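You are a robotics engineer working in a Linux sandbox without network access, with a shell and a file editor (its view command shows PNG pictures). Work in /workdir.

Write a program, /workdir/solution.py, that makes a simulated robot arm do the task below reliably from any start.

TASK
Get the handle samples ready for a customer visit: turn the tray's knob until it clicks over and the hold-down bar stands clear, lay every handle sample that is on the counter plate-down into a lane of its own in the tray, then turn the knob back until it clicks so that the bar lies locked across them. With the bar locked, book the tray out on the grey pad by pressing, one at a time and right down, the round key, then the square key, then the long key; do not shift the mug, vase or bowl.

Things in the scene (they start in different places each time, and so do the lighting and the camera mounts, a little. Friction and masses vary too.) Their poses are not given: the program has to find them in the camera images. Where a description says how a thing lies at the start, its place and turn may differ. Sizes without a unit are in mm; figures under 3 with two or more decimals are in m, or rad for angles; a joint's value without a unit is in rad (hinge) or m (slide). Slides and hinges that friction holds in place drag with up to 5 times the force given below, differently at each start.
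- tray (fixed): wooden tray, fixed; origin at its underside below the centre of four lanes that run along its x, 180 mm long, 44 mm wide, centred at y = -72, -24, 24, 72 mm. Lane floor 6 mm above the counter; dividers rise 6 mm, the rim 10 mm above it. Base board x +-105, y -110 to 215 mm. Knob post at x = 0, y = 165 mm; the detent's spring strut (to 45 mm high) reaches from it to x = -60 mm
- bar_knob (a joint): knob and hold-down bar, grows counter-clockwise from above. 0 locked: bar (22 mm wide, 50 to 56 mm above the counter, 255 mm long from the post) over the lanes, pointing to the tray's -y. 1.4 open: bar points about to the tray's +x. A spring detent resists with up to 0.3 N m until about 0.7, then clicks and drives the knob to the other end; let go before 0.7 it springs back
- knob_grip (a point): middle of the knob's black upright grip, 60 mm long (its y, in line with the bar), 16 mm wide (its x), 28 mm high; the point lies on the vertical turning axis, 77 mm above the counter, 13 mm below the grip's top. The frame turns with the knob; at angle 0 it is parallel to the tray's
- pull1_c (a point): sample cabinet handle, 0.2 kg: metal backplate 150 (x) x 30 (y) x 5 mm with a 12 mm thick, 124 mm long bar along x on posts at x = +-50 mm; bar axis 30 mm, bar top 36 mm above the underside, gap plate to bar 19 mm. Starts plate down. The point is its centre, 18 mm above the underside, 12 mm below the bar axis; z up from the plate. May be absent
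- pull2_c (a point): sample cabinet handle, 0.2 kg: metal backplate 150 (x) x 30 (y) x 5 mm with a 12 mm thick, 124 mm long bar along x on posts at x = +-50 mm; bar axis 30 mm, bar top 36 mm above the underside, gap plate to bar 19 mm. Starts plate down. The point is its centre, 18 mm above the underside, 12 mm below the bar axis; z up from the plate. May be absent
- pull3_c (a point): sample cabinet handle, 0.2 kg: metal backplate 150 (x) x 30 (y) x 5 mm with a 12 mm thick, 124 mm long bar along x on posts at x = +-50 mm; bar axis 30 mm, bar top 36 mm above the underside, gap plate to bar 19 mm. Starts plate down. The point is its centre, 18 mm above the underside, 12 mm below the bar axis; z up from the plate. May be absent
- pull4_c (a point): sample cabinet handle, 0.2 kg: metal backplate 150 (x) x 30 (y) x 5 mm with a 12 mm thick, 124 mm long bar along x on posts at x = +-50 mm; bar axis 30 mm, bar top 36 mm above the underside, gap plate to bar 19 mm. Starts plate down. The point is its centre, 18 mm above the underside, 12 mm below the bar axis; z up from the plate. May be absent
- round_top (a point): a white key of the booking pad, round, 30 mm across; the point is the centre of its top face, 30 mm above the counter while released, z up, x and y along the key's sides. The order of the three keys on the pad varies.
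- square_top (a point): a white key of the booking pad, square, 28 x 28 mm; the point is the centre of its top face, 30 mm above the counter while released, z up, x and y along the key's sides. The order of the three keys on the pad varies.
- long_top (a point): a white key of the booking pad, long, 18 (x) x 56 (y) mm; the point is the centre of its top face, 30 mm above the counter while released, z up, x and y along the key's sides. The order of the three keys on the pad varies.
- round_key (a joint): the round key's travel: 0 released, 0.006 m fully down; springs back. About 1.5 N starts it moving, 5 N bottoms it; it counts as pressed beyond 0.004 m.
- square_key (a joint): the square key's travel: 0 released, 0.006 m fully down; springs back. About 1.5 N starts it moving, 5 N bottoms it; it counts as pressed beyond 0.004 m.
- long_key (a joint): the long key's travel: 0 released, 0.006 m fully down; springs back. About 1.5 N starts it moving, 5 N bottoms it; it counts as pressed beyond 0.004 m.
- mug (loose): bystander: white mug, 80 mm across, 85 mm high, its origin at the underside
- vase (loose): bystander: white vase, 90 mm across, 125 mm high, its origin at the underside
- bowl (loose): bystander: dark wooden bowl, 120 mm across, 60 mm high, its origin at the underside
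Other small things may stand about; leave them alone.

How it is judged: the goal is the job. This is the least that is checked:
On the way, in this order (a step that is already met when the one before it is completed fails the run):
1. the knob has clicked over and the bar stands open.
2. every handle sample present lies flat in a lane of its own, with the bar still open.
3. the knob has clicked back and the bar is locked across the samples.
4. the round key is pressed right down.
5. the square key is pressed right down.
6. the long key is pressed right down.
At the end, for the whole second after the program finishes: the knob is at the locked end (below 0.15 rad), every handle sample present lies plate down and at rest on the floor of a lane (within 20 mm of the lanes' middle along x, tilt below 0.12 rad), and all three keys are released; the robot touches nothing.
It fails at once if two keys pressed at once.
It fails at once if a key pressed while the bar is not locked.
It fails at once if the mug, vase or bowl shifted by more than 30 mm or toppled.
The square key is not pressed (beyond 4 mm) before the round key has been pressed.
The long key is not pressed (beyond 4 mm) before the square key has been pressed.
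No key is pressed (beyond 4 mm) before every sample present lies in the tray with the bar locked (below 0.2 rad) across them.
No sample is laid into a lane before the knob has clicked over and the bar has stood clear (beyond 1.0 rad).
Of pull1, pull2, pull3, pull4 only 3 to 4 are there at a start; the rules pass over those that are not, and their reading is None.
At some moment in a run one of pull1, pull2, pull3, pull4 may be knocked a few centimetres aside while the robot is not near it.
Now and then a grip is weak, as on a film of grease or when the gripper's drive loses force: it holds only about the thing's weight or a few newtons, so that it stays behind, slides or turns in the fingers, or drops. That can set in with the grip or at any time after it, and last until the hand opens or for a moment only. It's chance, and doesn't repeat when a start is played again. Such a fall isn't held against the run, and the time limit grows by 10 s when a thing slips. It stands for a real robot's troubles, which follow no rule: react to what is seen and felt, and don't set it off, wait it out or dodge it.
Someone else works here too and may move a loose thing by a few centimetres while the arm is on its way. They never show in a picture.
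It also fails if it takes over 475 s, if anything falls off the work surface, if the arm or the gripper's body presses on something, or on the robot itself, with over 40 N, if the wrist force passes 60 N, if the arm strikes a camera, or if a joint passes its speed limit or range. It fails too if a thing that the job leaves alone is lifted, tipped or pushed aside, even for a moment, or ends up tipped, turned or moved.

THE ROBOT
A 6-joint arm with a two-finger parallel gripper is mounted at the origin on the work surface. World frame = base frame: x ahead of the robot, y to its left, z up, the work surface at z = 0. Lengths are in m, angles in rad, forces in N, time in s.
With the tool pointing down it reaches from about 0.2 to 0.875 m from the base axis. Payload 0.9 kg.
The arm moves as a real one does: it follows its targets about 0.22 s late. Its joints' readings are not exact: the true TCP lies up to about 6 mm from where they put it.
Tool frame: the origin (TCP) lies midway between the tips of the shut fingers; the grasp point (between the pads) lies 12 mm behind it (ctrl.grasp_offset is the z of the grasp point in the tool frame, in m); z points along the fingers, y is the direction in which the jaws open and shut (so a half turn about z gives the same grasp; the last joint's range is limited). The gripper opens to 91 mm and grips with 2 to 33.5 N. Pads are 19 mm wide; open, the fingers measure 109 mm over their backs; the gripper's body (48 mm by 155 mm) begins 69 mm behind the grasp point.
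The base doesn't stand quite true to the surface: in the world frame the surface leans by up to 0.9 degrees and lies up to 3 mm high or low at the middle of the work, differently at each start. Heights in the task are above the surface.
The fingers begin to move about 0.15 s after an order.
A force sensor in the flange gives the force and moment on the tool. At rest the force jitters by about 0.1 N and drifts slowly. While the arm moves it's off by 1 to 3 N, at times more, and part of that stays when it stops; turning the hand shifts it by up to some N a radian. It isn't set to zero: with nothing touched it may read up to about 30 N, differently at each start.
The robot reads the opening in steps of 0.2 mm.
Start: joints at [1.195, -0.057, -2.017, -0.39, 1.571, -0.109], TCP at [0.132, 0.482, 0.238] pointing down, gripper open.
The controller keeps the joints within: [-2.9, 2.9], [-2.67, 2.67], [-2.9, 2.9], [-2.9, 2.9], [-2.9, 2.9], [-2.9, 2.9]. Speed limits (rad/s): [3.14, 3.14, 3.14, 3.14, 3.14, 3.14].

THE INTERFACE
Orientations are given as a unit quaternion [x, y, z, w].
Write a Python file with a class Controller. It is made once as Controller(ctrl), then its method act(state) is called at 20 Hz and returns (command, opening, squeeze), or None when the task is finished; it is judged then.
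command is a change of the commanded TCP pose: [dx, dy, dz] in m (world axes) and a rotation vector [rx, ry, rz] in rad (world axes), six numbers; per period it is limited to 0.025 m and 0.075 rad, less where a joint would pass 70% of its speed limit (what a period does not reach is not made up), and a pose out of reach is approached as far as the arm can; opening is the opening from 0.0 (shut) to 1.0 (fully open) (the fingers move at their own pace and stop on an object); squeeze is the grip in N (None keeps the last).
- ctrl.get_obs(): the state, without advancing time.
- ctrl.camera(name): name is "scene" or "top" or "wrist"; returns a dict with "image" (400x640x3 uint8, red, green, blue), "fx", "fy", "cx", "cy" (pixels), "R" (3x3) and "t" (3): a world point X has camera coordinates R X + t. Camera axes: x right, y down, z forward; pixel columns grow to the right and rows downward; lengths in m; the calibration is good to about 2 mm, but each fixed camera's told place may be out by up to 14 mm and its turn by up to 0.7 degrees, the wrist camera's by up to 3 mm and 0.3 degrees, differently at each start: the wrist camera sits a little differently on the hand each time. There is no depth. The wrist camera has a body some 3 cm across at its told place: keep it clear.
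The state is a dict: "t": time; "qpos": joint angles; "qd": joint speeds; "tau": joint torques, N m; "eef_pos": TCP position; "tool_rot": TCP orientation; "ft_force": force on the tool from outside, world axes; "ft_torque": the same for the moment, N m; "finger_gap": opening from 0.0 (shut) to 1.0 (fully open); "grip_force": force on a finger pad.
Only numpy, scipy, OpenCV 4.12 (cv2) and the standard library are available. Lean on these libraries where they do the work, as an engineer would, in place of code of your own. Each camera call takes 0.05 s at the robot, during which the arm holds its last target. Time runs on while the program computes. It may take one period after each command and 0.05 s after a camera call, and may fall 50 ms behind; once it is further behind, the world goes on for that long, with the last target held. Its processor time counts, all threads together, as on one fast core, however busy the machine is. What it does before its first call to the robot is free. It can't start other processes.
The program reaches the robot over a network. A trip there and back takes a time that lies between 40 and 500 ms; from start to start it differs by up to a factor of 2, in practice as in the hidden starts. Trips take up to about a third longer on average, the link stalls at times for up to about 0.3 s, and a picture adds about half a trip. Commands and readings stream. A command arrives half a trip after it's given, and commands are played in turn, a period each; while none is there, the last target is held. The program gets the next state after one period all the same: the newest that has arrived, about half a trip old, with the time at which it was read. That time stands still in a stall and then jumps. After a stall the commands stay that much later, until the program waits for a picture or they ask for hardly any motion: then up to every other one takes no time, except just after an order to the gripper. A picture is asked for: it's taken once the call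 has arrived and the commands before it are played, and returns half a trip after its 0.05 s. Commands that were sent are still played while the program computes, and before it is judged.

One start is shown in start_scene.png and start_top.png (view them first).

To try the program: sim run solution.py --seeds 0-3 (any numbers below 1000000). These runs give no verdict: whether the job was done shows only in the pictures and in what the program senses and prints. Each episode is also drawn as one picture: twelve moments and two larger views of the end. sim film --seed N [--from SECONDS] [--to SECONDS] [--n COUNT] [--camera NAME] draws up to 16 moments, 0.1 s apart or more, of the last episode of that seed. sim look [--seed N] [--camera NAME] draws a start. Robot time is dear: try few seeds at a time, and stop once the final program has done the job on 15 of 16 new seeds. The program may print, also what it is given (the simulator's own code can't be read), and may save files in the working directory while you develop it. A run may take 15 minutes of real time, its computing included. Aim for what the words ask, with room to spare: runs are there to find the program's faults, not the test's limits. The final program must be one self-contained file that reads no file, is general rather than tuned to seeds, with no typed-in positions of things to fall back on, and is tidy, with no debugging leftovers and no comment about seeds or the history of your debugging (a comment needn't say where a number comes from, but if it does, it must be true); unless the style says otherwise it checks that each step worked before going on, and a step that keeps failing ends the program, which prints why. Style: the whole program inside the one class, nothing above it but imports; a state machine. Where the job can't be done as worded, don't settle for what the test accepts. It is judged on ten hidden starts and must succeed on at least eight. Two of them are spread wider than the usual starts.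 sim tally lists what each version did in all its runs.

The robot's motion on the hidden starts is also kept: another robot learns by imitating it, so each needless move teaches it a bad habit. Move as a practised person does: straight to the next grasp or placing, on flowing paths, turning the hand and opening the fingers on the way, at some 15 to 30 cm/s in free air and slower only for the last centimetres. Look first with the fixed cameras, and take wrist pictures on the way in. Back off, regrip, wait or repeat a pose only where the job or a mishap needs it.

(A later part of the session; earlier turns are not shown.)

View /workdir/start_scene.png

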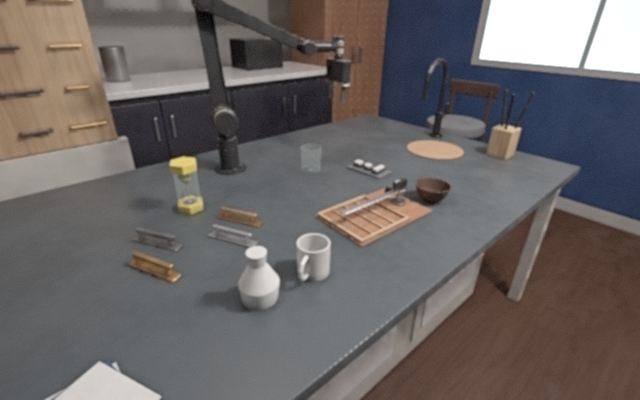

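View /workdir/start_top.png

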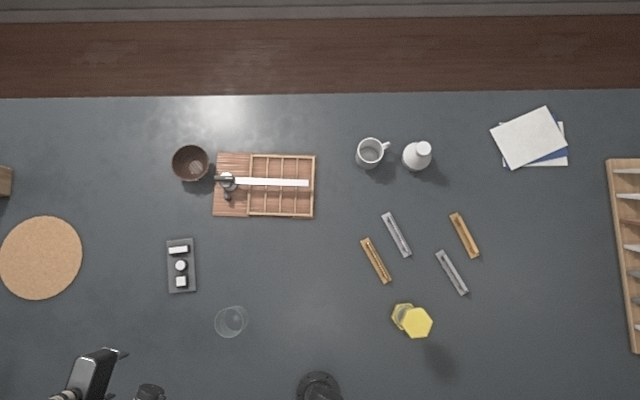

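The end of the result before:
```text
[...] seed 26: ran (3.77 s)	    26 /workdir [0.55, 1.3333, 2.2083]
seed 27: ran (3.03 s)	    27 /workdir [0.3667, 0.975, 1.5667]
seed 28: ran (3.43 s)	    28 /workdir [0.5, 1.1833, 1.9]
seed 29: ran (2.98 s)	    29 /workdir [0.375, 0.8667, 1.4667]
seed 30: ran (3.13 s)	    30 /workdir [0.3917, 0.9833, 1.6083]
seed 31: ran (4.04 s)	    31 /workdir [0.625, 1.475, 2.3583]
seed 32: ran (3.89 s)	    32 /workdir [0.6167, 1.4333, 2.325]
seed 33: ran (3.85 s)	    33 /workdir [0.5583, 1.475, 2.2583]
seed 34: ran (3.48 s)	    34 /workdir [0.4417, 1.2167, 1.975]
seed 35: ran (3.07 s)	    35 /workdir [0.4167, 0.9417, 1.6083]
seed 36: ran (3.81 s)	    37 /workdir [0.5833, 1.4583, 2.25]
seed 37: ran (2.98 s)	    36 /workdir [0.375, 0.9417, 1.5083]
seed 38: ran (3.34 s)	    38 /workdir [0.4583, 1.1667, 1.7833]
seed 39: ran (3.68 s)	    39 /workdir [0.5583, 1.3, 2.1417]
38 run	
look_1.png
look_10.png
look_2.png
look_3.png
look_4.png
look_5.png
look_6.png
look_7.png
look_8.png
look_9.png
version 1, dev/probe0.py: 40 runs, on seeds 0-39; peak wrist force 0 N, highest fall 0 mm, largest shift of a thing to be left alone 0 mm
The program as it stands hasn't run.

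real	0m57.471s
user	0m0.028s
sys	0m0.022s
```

```bash
cd /workdir/data; for p in "004 005" "014 015" "022 023" "036 037"; do set -- $p; mv start_$1.pkl t; mv start_$2.pkl start_$1.pkl; mv t start_$2.pkl; done; cd ..; cat > dev/util.py <<'E'
import numpy as np, cv2, pickle
def load(k): return pickle.load(open(f'/workdir/data/start_{k:03d}.pkl','rb'))
def K(c): return np.array([[c['fx'],0,c['cx']],[0,c['fy'],c['cy']],[0,0,1]])
def rect(c,z,x1,y1,res,w,h):
    # pixel (u,v) -> world (x1 - v res, y1 - u res)
    A=np.array([[0,-res,x1],[-res,0,y1],[0,0,z]])
    H=K(c)@(c['R']@A+np.outer(c['t'],[0,0,1]))
    return cv2.warpPerspective(c['image'],H,(w,h),flags=cv2.INTER_CUBIC|cv2.WARP_INVERSE_MAP)
def save(n,im): cv2.imwrite(n,im[...,::-1] if im.ndim==3 else im)
def grid(L,n):
    L=list(L)
    while len(L)%n: L.append(np.zeros_like(L[0]))
    return np.vstack([np.hstack(L[i:i+n]) for i in range(0,len(L),n)])
E
python3 -c "
import sys; sys.path.insert(0,'dev')
from util import *
for b in range(2):
    save(f'm{b+1}.png',grid([rect(load(k)['top'],0.01,0.85,0.6,0.003,400,250) for k in range(20*b,20*b+20)],4))
for k in range(12):
    d=load(k)
    from scipy.spatial.transform import Rotation as Ro
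    Rt=Ro.from_quat(d['st']['tool_rot']).as_matrix(); c=d['wrist']
    print(np.round(-d['top']['R'].T@d['top']['t'],3),np.round(-d['scene']['R'].T@d['scene']['t'],3), np.round(Rt.T@(-c['R'].T@c['t']-d['st']['eef_pos']),4), np.round(Ro.from_matrix(Rt.T@c['R'].T).as_euler('xyz',degrees=True),2), round(c['fx'],1),round(c['cx'],1),round(c['cy'],1))
print(Rt.T@c['R'].T)
"
```

View /workdir/m1.png

View /workdir/m2.png

```text
[ 0.378 -0.042  1.203] [ 1.233 -0.62   0.593] [ 0.069  -0.0117 -0.1492] [-15.1    0.    90.02] 371.0 325.5 207.7
[ 0.365 -0.017  1.218] [ 1.246 -0.634  0.542] [ 0.069  -0.0117 -0.1492] [-15.1    0.    90.02] 371.0 325.5 207.7
[ 0.365 -0.018  1.229] [ 1.248 -0.608  0.569] [ 0.069  -0.0117 -0.1492] [-15.1    0.    90.02] 371.0 325.5 207.7
[ 0.362 -0.027  1.223] [ 1.243 -0.619  0.58 ] [ 0.069  -0.0117 -0.1492] [-15.1    0.    90.02] 371.0 325.5 207.7
[ 0.363 -0.029  1.22 ] [ 1.254 -0.592  0.58 ] [ 0.069  -0.0117 -0.1492] [-15.1    0.    90.02] 371.0 325.5 207.7
[ 0.364 -0.025  1.204] [ 1.243 -0.63   0.569] [ 0.069  -0.0117 -0.1492] [-15.1    0.    90.02] 371.0 325.5 207.7
[ 0.401 -0.036  1.218] [ 1.243 -0.616  0.581] [ 0.069  -0.0117 -0.1492] [-15.1    0.    90.02] 371.0 325.5 207.7
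[ 0.336 -0.047  1.201] [ 1.221 -0.632  0.55 ] [ 0.069  -0.0117 -0.1492] [-15.1    0.    90.02] 371.0 325.5 207.7
[ 0.392 -0.015  1.219] [ 1.274 -0.61   0.548] [ 0.069  -0.0117 -0.1492] [-15.1    0.    90.02] 371.0 325.5 207.7
[ 0.382 -0.011  1.225] [ 1.241 -0.601  0.56 ] [ 0.069  -0.0117 -0.1492] [-15.1    0.    90.02] 371.0 325.5 207.7
[ 0.404 -0.042  1.23 ] [ 1.242 -0.606  0.569] [ 0.069  -0.0117 -0.1492] [-15.1    0.    90.02] 371.0 325.5 207.7
[ 0.35  -0.023  1.225] [ 1.223 -0.594  0.578] [ 0.069  -0.0117 -0.1492] [-15.1    0.    90.02] 371.0 325.5 207.7
[[-3.15693361e-04 -9.65463021e-01 -2.60539930e-01]
 [ 9.99999949e-01 -3.14965255e-04 -4.45461022e-05]
 [-3.90534111e-05 -2.60539931e-01  9.65463072e-01]]
```

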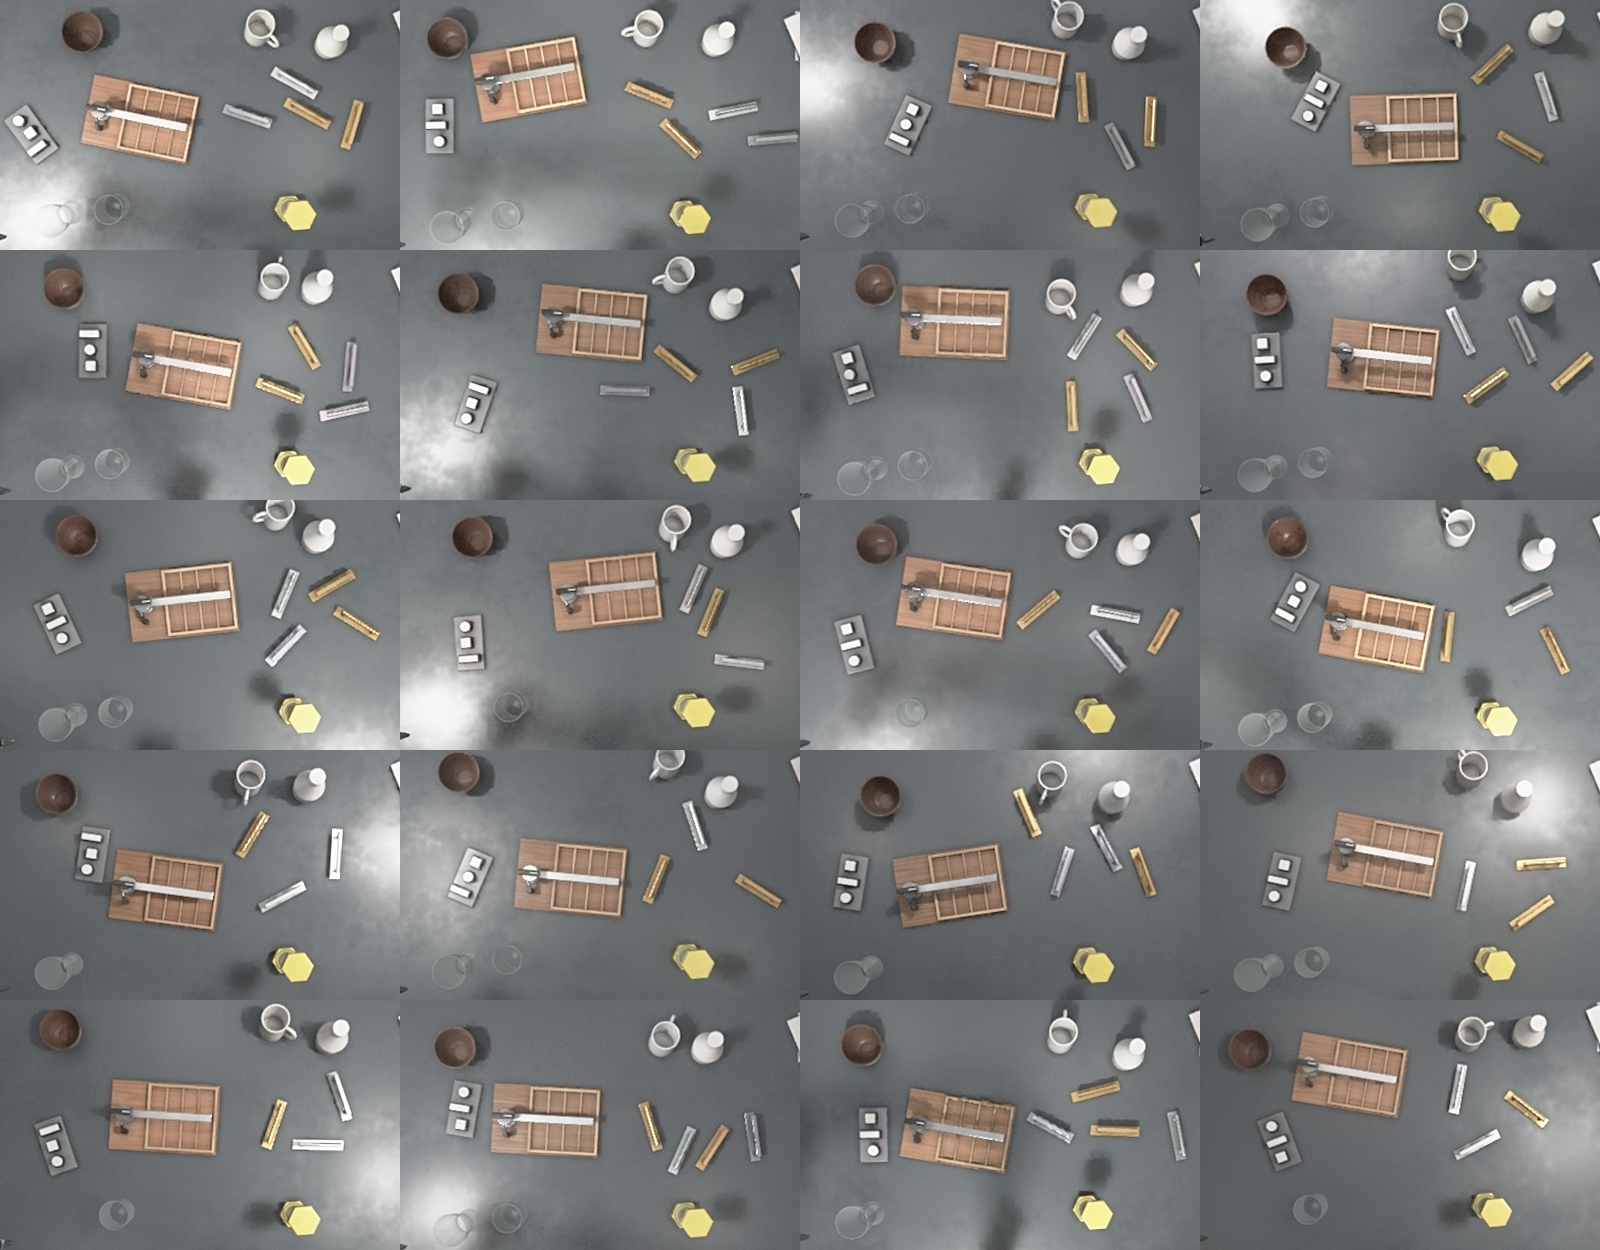

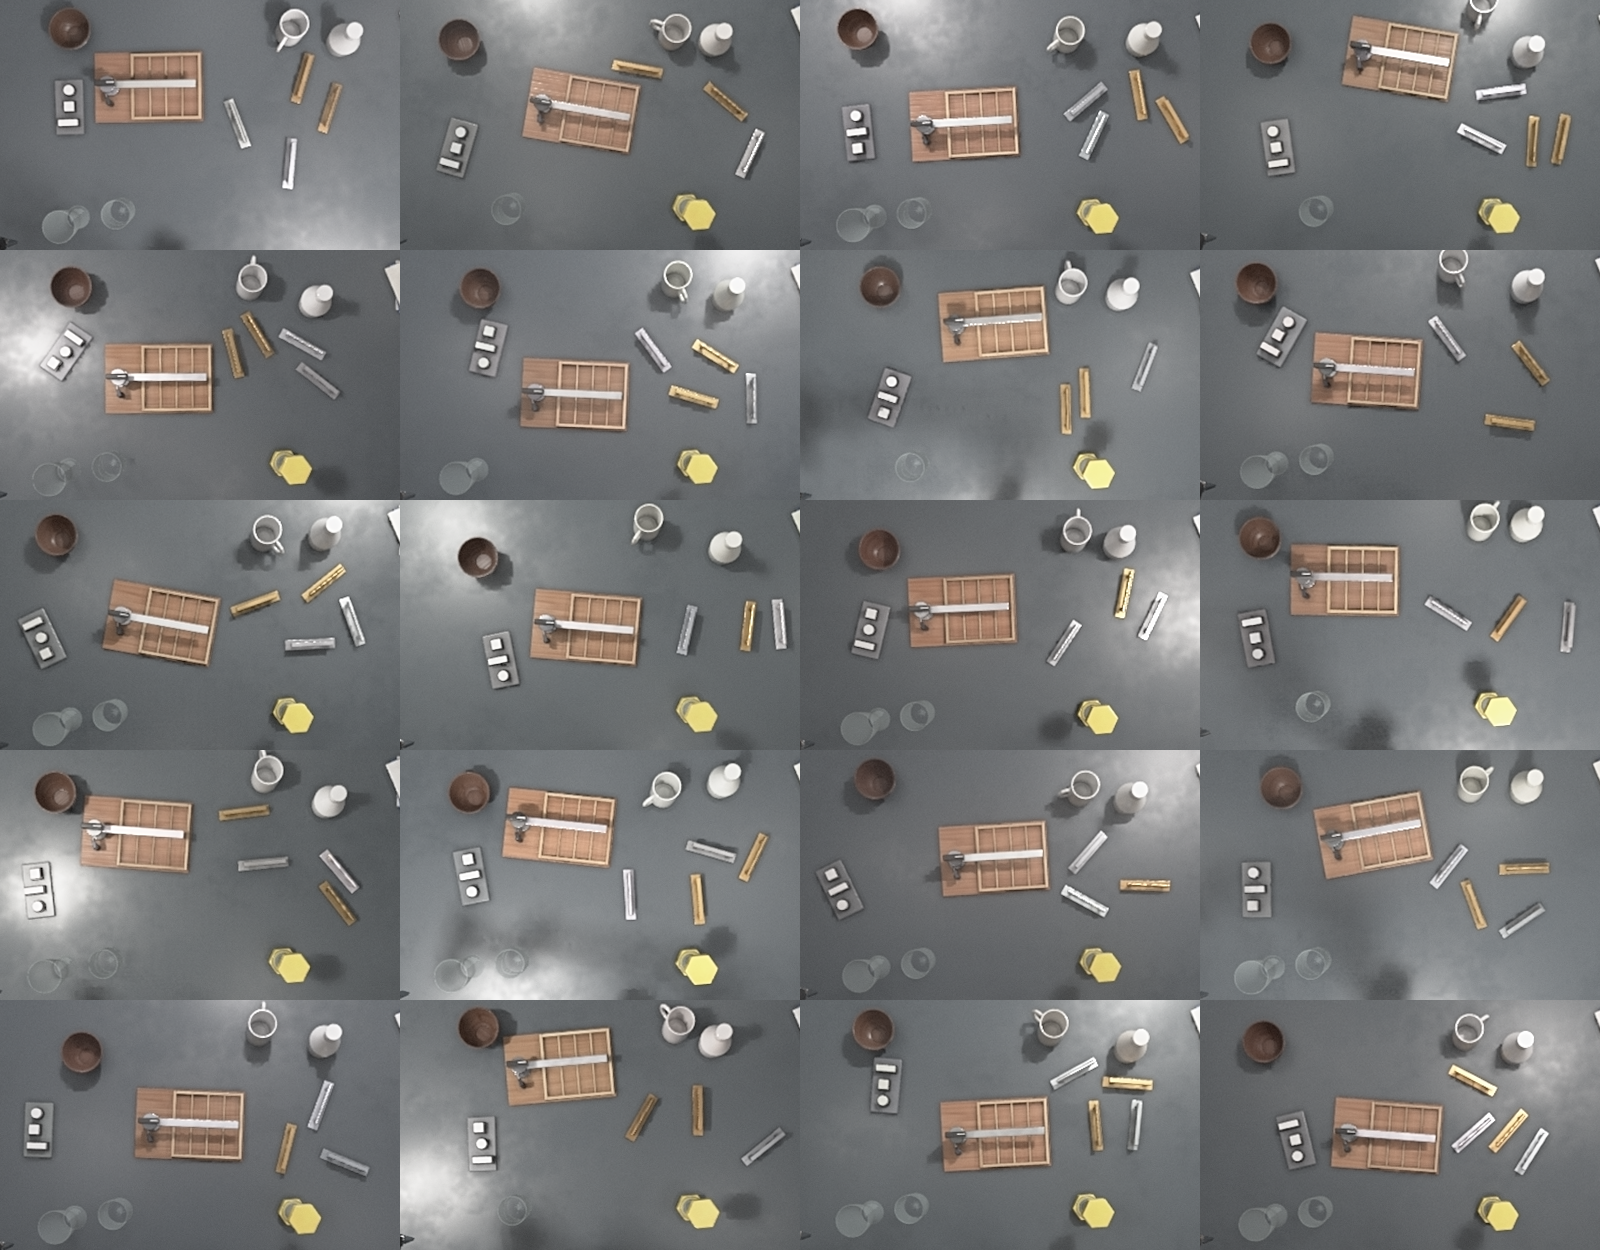

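```bash
cd /workdir; python3 -c "
import sys; sys.path.insert(0,'dev')
from util import *
save('m1.png',grid([rect(load(k)['top'],0.01,0.8,0.6,0.0015,800,400) for k in (5,24,32,37,12,18)],2))
save('m2.png',grid([cv2.resize(load(k)['scene']['image'][100:330,100:500],None,fx=2,fy=2,interpolation=cv2.INTER_CUBIC) for k in (5,24,38,37)],2))
save('m3.png',grid([cv2.resize(load(k)['wrist']['image'][200:400,120:600],None,fx=1.6,fy=1.6,interpolation=cv2.INTER_CUBIC) for k in (1,2,3,4,5,6)],2))
"
```

View /workdir/m1.png

View /workdir/m2.png

View /workdir/m3.png

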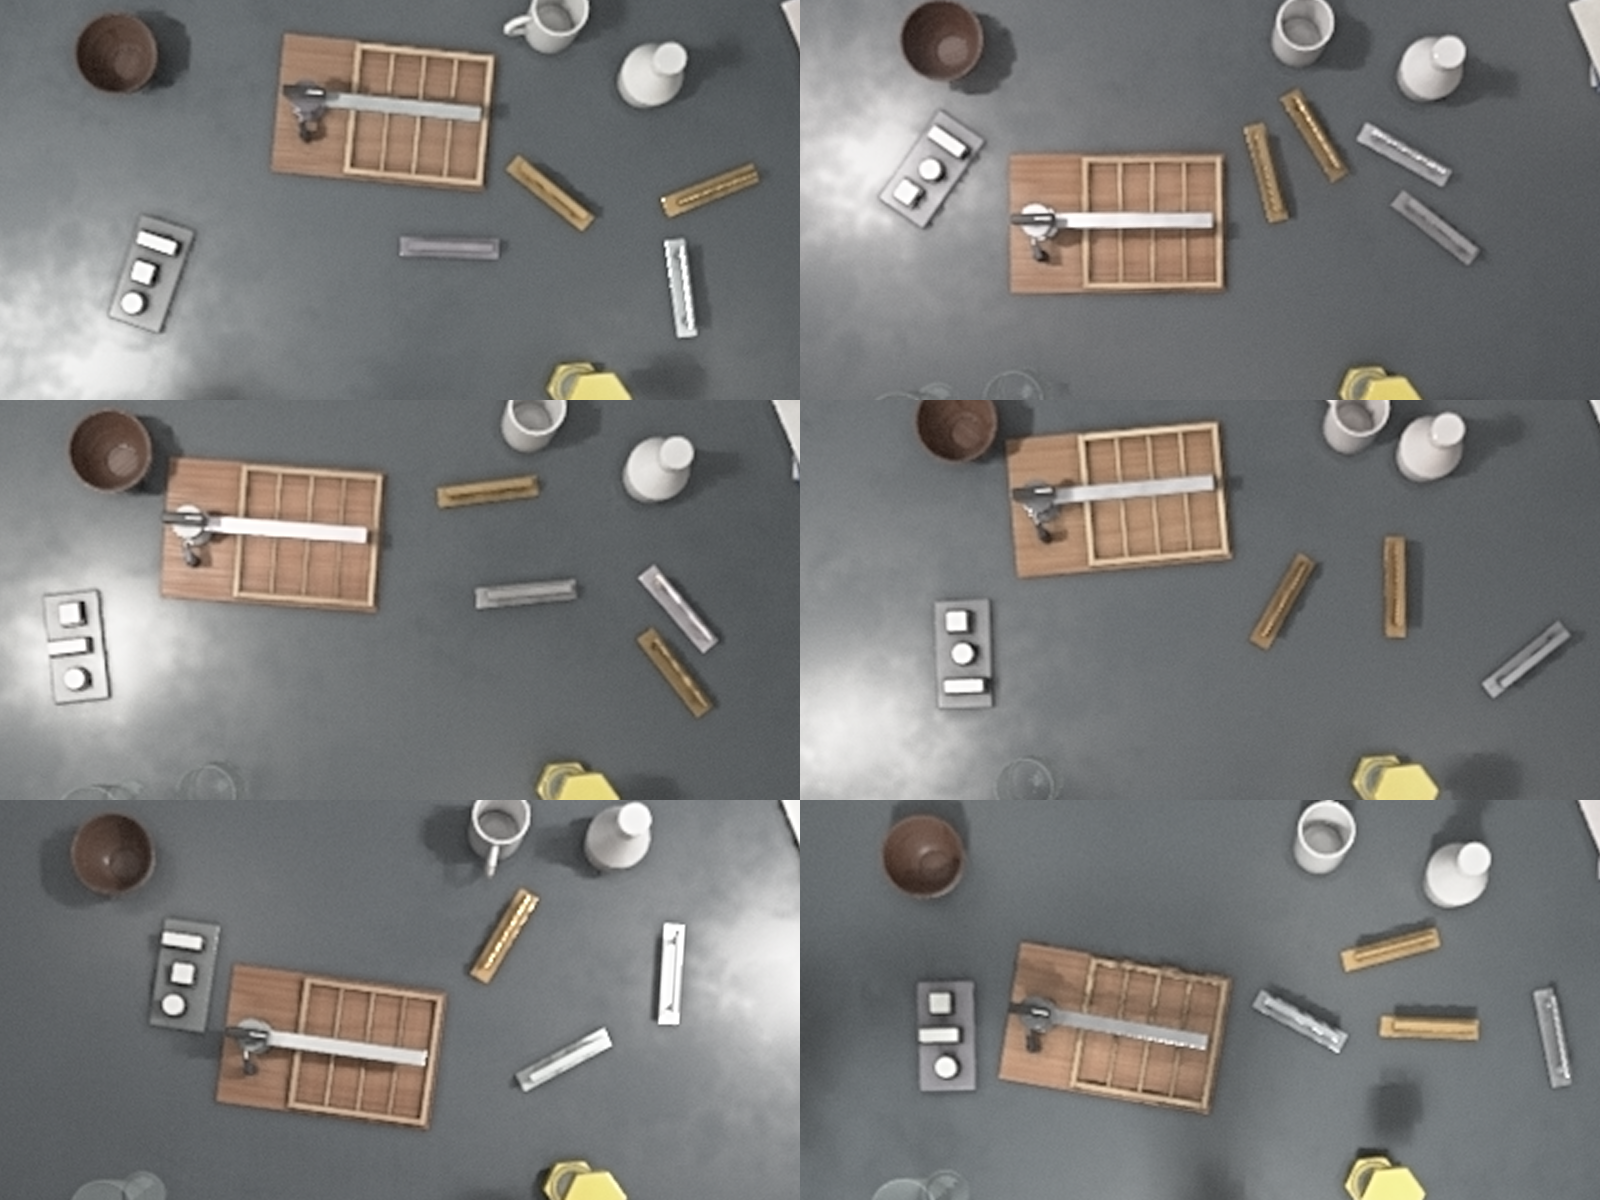

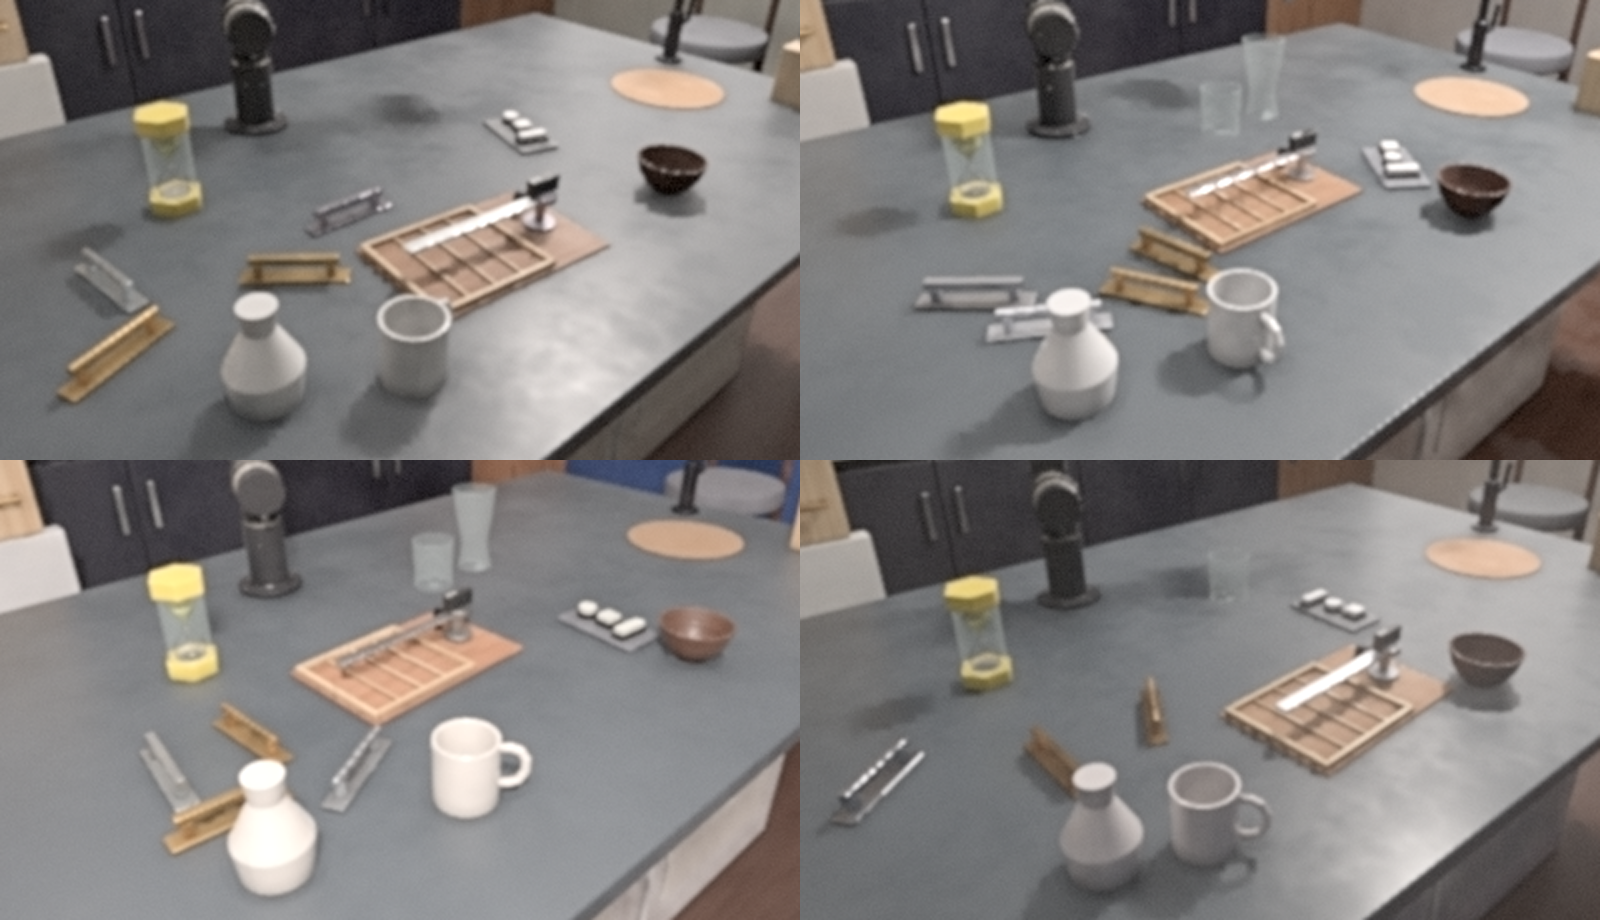

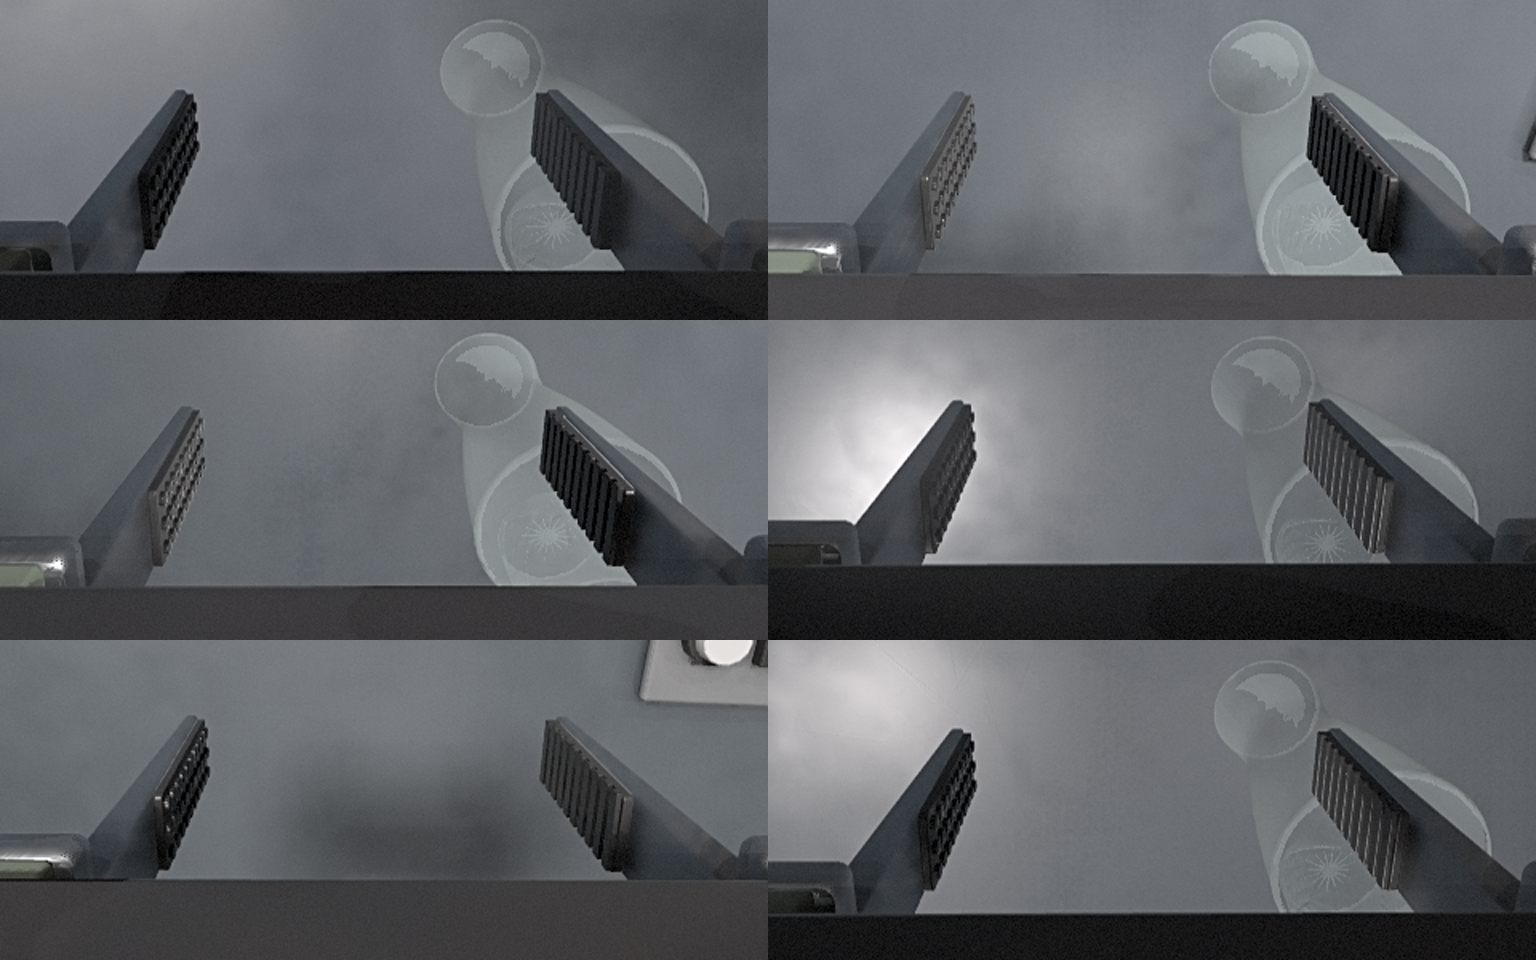

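```bash
cd /workdir; cat > dev/det0.py <<'E'
import sys,time; sys.path.insert(0,'/workdir/dev')
from util import *
from scipy import ndimage
cv2.setNumThreads(1)
def field(im,knee=4.):
    f=im.astype(np.float32)
    gx=cv2.Sobel(f,-1,1,0,scale=1/8); gy=cv2.Sobel(f,-1,0,1,scale=1/8)
    m=np.full((1,3),1/3,np.float32)
    a,b,c=(cv2.transform(v,m) for v in (gx*gx,gy*gy,gx*gy))
    d=a+b+knee**2
    return cv2.merge([(a-b)/d,2*c/d])
def box(lx,ly,x=0,y=0):
    c=np.array([[1,1],[-1,1],[-1,-1],[1,-1]])*[lx/2,ly/2]+[x,y]
    return [(c[i],c[(i+1)%4]) for i in range(4)]
def pts(segs,step):
    P=[];T=[]
    for a,b in segs:
        a=np.array(a,float);b=np.array(b,float);L=np.linalg.norm(b-a);n=max(3,int(L/step))
        P.append(a+(b-a)*((np.arange(n)+.5)/n)[:,None]);T.append(np.tile((b-a)/L,(n,1)))
    return np.vstack(P),np.vstack(T)
def search(F,P,T,W,yaws,res):
    best=np.full(F.shape[:2],-1,np.float32);arg=np.zeros(F.shape[:2])
    r=int(np.abs(np.linalg.norm(P,axis=1)).max()/res)+2
    Fp=cv2.copyMakeBorder(F,r,r,r,r,cv2.BORDER_CONSTANT)
    for y in yaws:
        c,s=np.cos(y),np.sin(y);R=np.array([[c,-s],[s,c]])
        p=np.rint(P@R.T/res).astype(int)+r;t=T@R.T
        k=np.zeros((2*r+1,2*r+1,2),np.float32)
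        np.add.at(k,(p[:,1],p[:,0]),-np.c_[t[:,0]**2-t[:,1]**2,2*t[:,0]*t[:,1]]*W[:,None]/W.sum())
        sc=cv2.matchTemplate(Fp,k,cv2.TM_CCORR)
        arg[sc>best]=y;best=np.maximum(best,sc)
    return best,arg
def rect2(c,z,x0,y0,res,w,h):
    A=np.array([[res,0,x0],[0,res,y0],[0,0,z]])
    H=K(c)@(c['R']@A+np.outer(c['t'],[0,0,1]))
    return cv2.warpPerspective(c['image'],H,(w,h),flags=cv2.INTER_LINEAR|cv2.WARP_INVERSE_MAP)
if __name__=='__main__':
  out=[]
  for k in range(40):
    c=load(k)['top'];res=.003;x0,y0=.15,-.75
    im=rect2(c,.006,x0,y0,res,250,480)
    t0=time.process_time()
    F=field(im)
    vis=im.copy();s=f'{k}:'
    tray=box(.21,.325,0,.0525)+box(.18,.188)+[((-.09,y),(.09,y)) for y in(-.05,-.046,-.002,.002,.046,.05)]
    for name,segs,yaws,n in (('tray',tray,np.radians(np.arange(-45,45,3)),2),('pad',box(.162,.08),np.radians(np.arange(0,180,5)),3),('h',box(.15,.03),np.radians(np.arange(0,180,4)),6)):
        P,T=pts(segs,.002);W=np.ones(len(P))
        if name=='h':W[np.abs(T[:,1])>.5]=2.5
        b,a=search(F,P,T,W,yaws,res)
        s+=' '+name
        for i in range(n):
            v,u=np.unravel_index(b.argmax(),b.shape);y=a[v,u];s+=f' {b[v,u]:.2f}'
            R=np.array([[np.cos(y),-np.sin(y)],[np.sin(y),np.cos(y)]])
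            if i==0 or name=='h':
              for p in P@R.T/res+[u,v]:
                if 0<p[0]<249 and 0<p[1]<479: vis[int(p[1]+.5),int(p[0]+.5)]=(255,0,0) if b[v,u]>.55 else (0,0,255)
            if name!='h' and i==0:
                Q=np.array([q[0] for q in segs[:4]])@R.T*1.04/res+[u,v]
                m=np.zeros(F.shape[:2],np.uint8);cv2.fillConvexPoly(m,np.int32(Q),1);F[m>0]=0
            cv2.circle(b,(u,v),12 if name!='h' else 8,-1,-1)
            if name=='h': cv2.fillConvexPoly(b,np.int32(np.array([q[0] for q in box(.26,.05)])@R.T/res+[u,v]),-1)
    print(s,f'{time.process_time()-t0:.2f}s')
    out.append(vis.transpose(1,0,2)[::-1,::-1])
  save('m1.png',grid(out[:20],4));save('m2.png',grid(out[20:],4))
E
python3 dev/det0.py
```

View /workdir/m2.png

```text
0: tray 0.60 0.42 pad 0.88 0.51 0.47 h 0.90 0.89 0.87 0.85 0.59 0.44 1.14s
1: tray 0.65 0.46 pad 0.80 0.47 0.45 h 0.87 0.86 0.84 0.78 0.60 0.47 1.03s
2: tray 0.70 0.51 pad 0.83 0.52 0.46 h 0.92 0.90 0.87 0.60 0.54 0.51 1.05s
3: tray 0.66 0.45 pad 0.80 0.48 0.44 h 0.88 0.82 0.79 0.61 0.43 0.39 1.07s
4: tray 0.53 0.36 pad 0.81 0.49 0.46 h 0.86 0.85 0.84 0.78 0.60 0.44 1.03s
5: tray 0.67 0.48 pad 0.78 0.52 0.44 h 0.90 0.84 0.81 0.80 0.60 0.43 1.06s
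6: tray 0.59 0.41 pad 0.73 0.48 0.47 h 0.89 0.88 0.88 0.85 0.60 0.42 1.06s
7: tray 0.61 0.42 pad 0.84 0.48 0.45 h 0.91 0.89 0.85 0.76 0.61 0.53 1.03s
8: tray 0.67 0.44 pad 0.84 0.51 0.44 h 0.89 0.88 0.84 0.81 0.60 0.44 1.03s
9: tray 0.69 0.46 pad 0.85 0.55 0.51 h 0.88 0.84 0.74 0.60 0.43 0.41 1.04s
10: tray 0.58 0.40 pad 0.88 0.47 0.45 h 0.89 0.88 0.86 0.84 0.59 0.45 1.06s
11: tray 0.64 0.50 pad 0.84 0.50 0.49 h 0.89 0.83 0.79 0.61 0.43 0.40 1.05s
12: tray 0.58 0.38 pad 0.76 0.48 0.45 h 0.94 0.86 0.85 0.59 0.42 0.42 1.05s
13: tray 0.67 0.48 pad 0.83 0.55 0.45 h 0.84 0.84 0.84 0.60 0.43 0.42 1.07s
14: tray 0.61 0.43 pad 0.82 0.48 0.45 h 0.89 0.87 0.86 0.83 0.61 0.43 1.03s
15: tray 0.52 0.36 pad 0.67 0.47 0.43 h 0.87 0.86 0.82 0.60 0.43 0.41 1.01s
16: tray 0.66 0.43 pad 0.77 0.50 0.49 h 0.90 0.87 0.81 0.60 0.41 0.36 1.09s
17: tray 0.65 0.46 pad 0.85 0.48 0.47 h 0.89 0.88 0.81 0.80 0.61 0.44 1.06s
18: tray 0.48 0.32 pad 0.73 0.47 0.47 h 0.88 0.87 0.83 0.79 0.60 0.44 1.04s
19: tray 0.57 0.39 pad 0.75 0.47 0.45 h 0.90 0.87 0.84 0.60 0.46 0.43 1.04s
20: tray 0.57 0.42 pad 0.76 0.51 0.47 h 0.84 0.79 0.75 0.72 0.61 0.43 1.03s
21: tray 0.49 0.32 pad 0.78 0.50 0.48 h 0.91 0.84 0.76 0.61 0.42 0.41 1.02s
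22: tray 0.64 0.42 pad 0.82 0.48 0.43 h 0.87 0.86 0.83 0.81 0.60 0.45 1.04s
23: tray 0.54 0.37 pad 0.81 0.53 0.51 h 0.92 0.85 0.84 0.80 0.60 0.42 1.02s
24: tray 0.63 0.46 pad 0.74 0.48 0.45 h 0.90 0.88 0.78 0.75 0.60 0.45 1.04s
25: tray 0.62 0.43 pad 0.82 0.45 0.44 h 0.90 0.86 0.85 0.84 0.60 0.42 1.02s
26: tray 0.61 0.42 pad 0.83 0.47 0.47 h 0.87 0.86 0.84 0.60 0.43 0.43 1.02s
27: tray 0.58 0.43 pad 0.84 0.55 0.49 h 0.87 0.76 0.73 0.61 0.50 0.42 1.07s
28: tray 0.53 0.37 pad 0.80 0.50 0.47 h 0.89 0.88 0.86 0.68 0.61 0.45 1.05s
29: tray 0.61 0.42 pad 0.88 0.56 0.47 h 0.91 0.90 0.86 0.60 0.48 0.44 1.05s
30: tray 0.62 0.41 pad 0.79 0.48 0.48 h 0.86 0.85 0.85 0.60 0.43 0.42 1.06s
31: tray 0.69 0.50 pad 0.76 0.54 0.48 h 0.83 0.82 0.79 0.59 0.42 0.41 1.06s
32: tray 0.57 0.41 pad 0.74 0.48 0.44 h 0.89 0.83 0.77 0.74 0.60 0.45 1.06s
33: tray 0.58 0.40 pad 0.89 0.47 0.45 h 0.88 0.86 0.83 0.83 0.61 0.44 1.06s
34: tray 0.63 0.41 pad 0.76 0.47 0.42 h 0.88 0.87 0.83 0.59 0.41 0.38 1.05s
35: tray 0.48 0.33 pad 0.69 0.49 0.45 h 0.86 0.85 0.85 0.82 0.61 0.45 1.08s
36: tray 0.57 0.40 pad 0.76 0.52 0.49 h 0.91 0.86 0.81 0.60 0.42 0.39 1.07s
37: tray 0.68 0.46 pad 0.76 0.54 0.49 h 0.87 0.82 0.70 0.61 0.52 0.43 1.09s
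38: tray 0.64 0.44 pad 0.84 0.52 0.50 h 0.86 0.85 0.78 0.74 0.61 0.47 1.08s
39: tray 0.49 0.32 pad 0.78 0.54 0.48 h 0.90 0.90 0.89 0.87 0.60 0.43 1.04s
```

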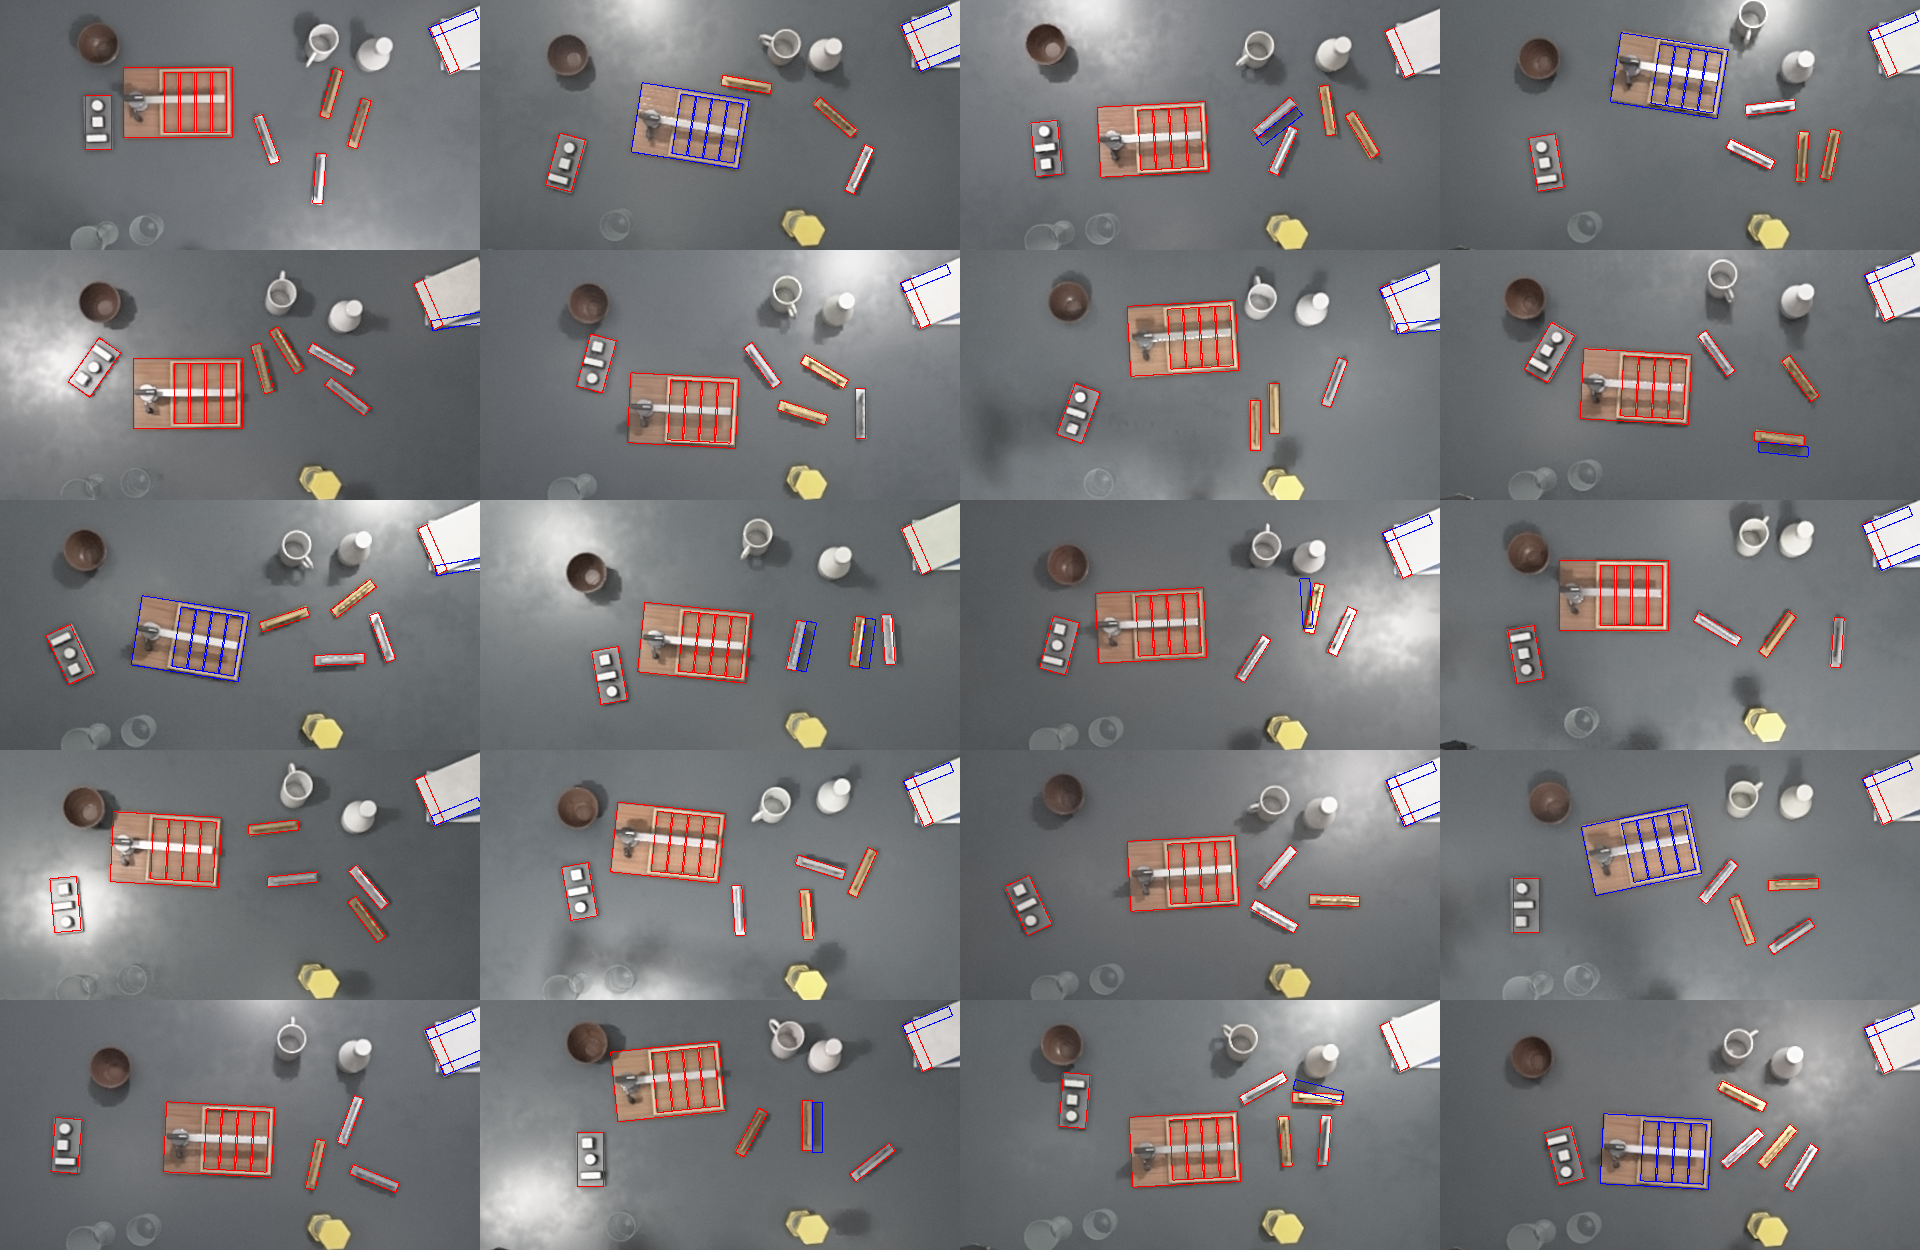

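```bash
cd /workdir; cat > dev/probe1.py <<'E'
import numpy as np, pickle, sys
sys.path.insert(0,'/workdir/dev')
from scipy.spatial.transform import Rotation as Ro
import cv2
exec(open('/workdir/dev/det0.py').read().split("if __name__")[0].replace("from util import *","from util import K"))
def Rt(yaw): return Ro.from_euler('z',yaw)*Ro.from_euler('x',np.pi)
class Controller:
    def __init__(s, ctrl):
        s.c=ctrl; s.g=None; s.log=[]; s.pics=[]; s.op=1.
    def act(s, st):
        s.st=st
        if s.g is None: s.g=s.main()
        r=next(s.g,None)
        if r is not None: s.log.append((st,s.p.copy(),s.yaw,s.op))
        return r
    def pic(s,n,tag):
        c=s.c.camera(n); s.pics.append((tag,c,s.c.get_obs(),s.p.copy(),s.yaw,s.op)); return c
    def move(s,p,yaw,v=.22):
        p0,y0=s.p.copy(),s.yaw; p=np.array(p)
        n=int(max(np.linalg.norm(p-p0)/v*1.57,abs(yaw-y0)/1.4*1.57,.4)*20)+1
        for i in range(1,n+1):
            f=.5-.5*np.cos(np.pi*i/n); q=p0+(p-p0)*f; y=y0+(yaw-y0)*f
            R=Rt(y); d=np.r_[q-s.p,(R*s.R.inv()).as_rotvec()]
            s.p,s.yaw,s.R=q,y,R
            yield d,s.op,15
    def hold(s,T):
        for i in range(int(T*20)): yield np.zeros(6),s.op,15
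    def main(s):
        s.p=s.st['eef_pos'].copy(); s.R=Ro.from_quat(s.st['tool_rot']); m=s.R.as_matrix(); s.yaw=np.arctan2(m[1,0],m[0,0])
        c=s.pic('top','top');res=.003;x0,y0=.15,-.65
        F=field(rect2(c,.006,x0,y0,res,220,430));o={}
        tray=box(.21,.325,0,.0525)+box(.18,.188)+[((-.09,y),(.09,y)) for y in(-.05,-.046,-.002,.002,.046,.05)]
        for name,segs,yaws,n in (('tray',tray,np.radians(np.arange(-45,45,3)),1),('pad',box(.162,.08),np.radians(np.arange(-90,90,5)),1),('h',box(.15,.03),np.radians(np.arange(-90,90,4)),3)):
            P,T=pts(segs,.002);W=np.ones(len(P))
            if name=='h':W[np.abs(T[:,1])>.5]=2.5
            b,a=search(F,P,T,W,yaws,res);o[name]=[]
            for i in range(n):
                v,u=np.unravel_index(b.argmax(),b.shape);y=a[v,u];o[name].append((x0+u*res,y0+v*res,y))
                R=np.array([[np.cos(y),-np.sin(y)],[np.sin(y),np.cos(y)]])
                if name!='h':
                    Q=np.array([q[0] for q in segs[:4]])@R.T*1.04/res+[u,v]
                    m=np.zeros(F.shape[:2],np.uint8);cv2.fillConvexPoly(m,np.int32(Q),1);F[m>0]=0
                else: cv2.fillConvexPoly(b,np.int32(np.array([q[0] for q in box(.26,.06)])@R.T/res+[u,v]),-1)
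        print(o)
        x,y,a=o['tray'][0]; k=np.array([x-.165*np.sin(a),y+.165*np.cos(a)])
        s.op=.5
        yield from s.move([*k,.24],a-np.pi/2)
        yield from s.move([*k,.135],a-np.pi/2)
        s.pic('wrist','knob'); yield from s.hold(.6); s.pic('wrist','knob2'); s.pic('scene','sc')
        yield from s.move([x,y,.125],a)
        s.pic('wrist','tray')
        for hx,hy,ha in o['h']:
            yield from s.move([hx,hy,.125],ha)
            s.pic('wrist','h')
        yield from s.hold(.5); s.pic('top','top2')
        s.op=0
        px,py,pa=o['pad'][0]
        yield from s.move([px,py,.125],pa)
        s.pic('wrist','pad'); yield from s.hold(.6)
        pickle.dump((o,s.log,s.pics),open(f'/workdir/data/p1_{x:.3f}.pkl','wb'))
E
time sim run dev/probe1.py --seeds 5,24,37 ; ls data | grep p1; ls pics
```

```text
seed 5: ran (33.66 s, 0.94 s of it while the program computed)
  peaks (forces smoothed over 0.04 s; joint_speed as a share of its limit): {'wrist_N': 0.88, 'joint_speed': 0.49}
  printed:
    {'tray': [(np.float64(0.627), np.float64(-0.026000000000000023), np.float64(-0.10471975511965978))], 'pad': [(np.float64(0.387), np.float64(0.376), np.float64(-0.3490658503988659))], 'h': [(np.float64(0.369), np.float64(-0.42200000000000004), np.float64(0.10471975511965978)), (np.float64(0.51), np.float64(-0.22400000000000003), np.float64(0.8726646259971648)), (np.float64(0.516), np.float64(-0.467), np.float64(-1.2217304763960306))]}
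seed 24: ran (26.52 s, 0.97 s of it while the program computed)
  peaks (forces smoothed over 0.04 s; joint_speed as a share of its limit): {'wrist_N': 0.89, 'joint_speed': 0.52}; upsets: ['pull1 was moved 35 mm at 12.2 s']
  printed:
    {'tray': [(np.float64(0.46799999999999997), np.float64(0.07299999999999995), np.float64(0.0))], 'pad': [(np.float64(0.543), np.float64(0.406), np.float64(-0.6108652381980153))], 'h': [(np.float64(0.567), np.float64(-0.308), np.float64(1.0821041362364843)), (np.float64(0.45899999999999996), np.float64(-0.35300000000000004), np.float64(0.8726646259971648)), (np.float64(0.543), np.float64(-0.09799999999999998), np.float64(0.24434609527920614))]}
seed 37: ran (27.87 s, 0.93 s of it while the program computed)
  peaks (forces smoothed over 0.04 s; joint_speed as a share of its limit): {'wrist_N': 0.9, 'joint_speed': 0.5}
  printed:
    {'tray': [(np.float64(0.66), np.float64(0.06999999999999995), np.float64(0.10471975511965978))], 'pad': [(np.float64(0.42000000000000004), np.float64(0.358), np.float64(0.0))], 'h': [(np.float64(0.41100000000000003), np.float64(-0.491), np.float64(-0.8726646259971648)), (np.float64(0.522), np.float64(-0.29300000000000004), np.float64(0.03490658503988659)), (np.float64(0.501), np.float64(-0.125), np.float64(-0.5235987755982988))]}
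seed 5 drawn, picture: /workdir/pics/film_43_5.png
seed 24 drawn, picture: /workdir/pics/film_43_24.png
seed 37 drawn, picture: /workdir/pics/film_43_37.png
3 run
p1_0.468.pkl
p1_0.627.pkl
p1_0.660.pkl
film_43_24.png
film_43_37.png
film_43_5.png
look_1.png
look_10.png
look_2.png
look_3.png
look_4.png
look_5.png
look_6.png
look_7.png
look_8.png
look_9.png

real	0m33.018s
user	0m0.028s
sys	0m0.008s
```

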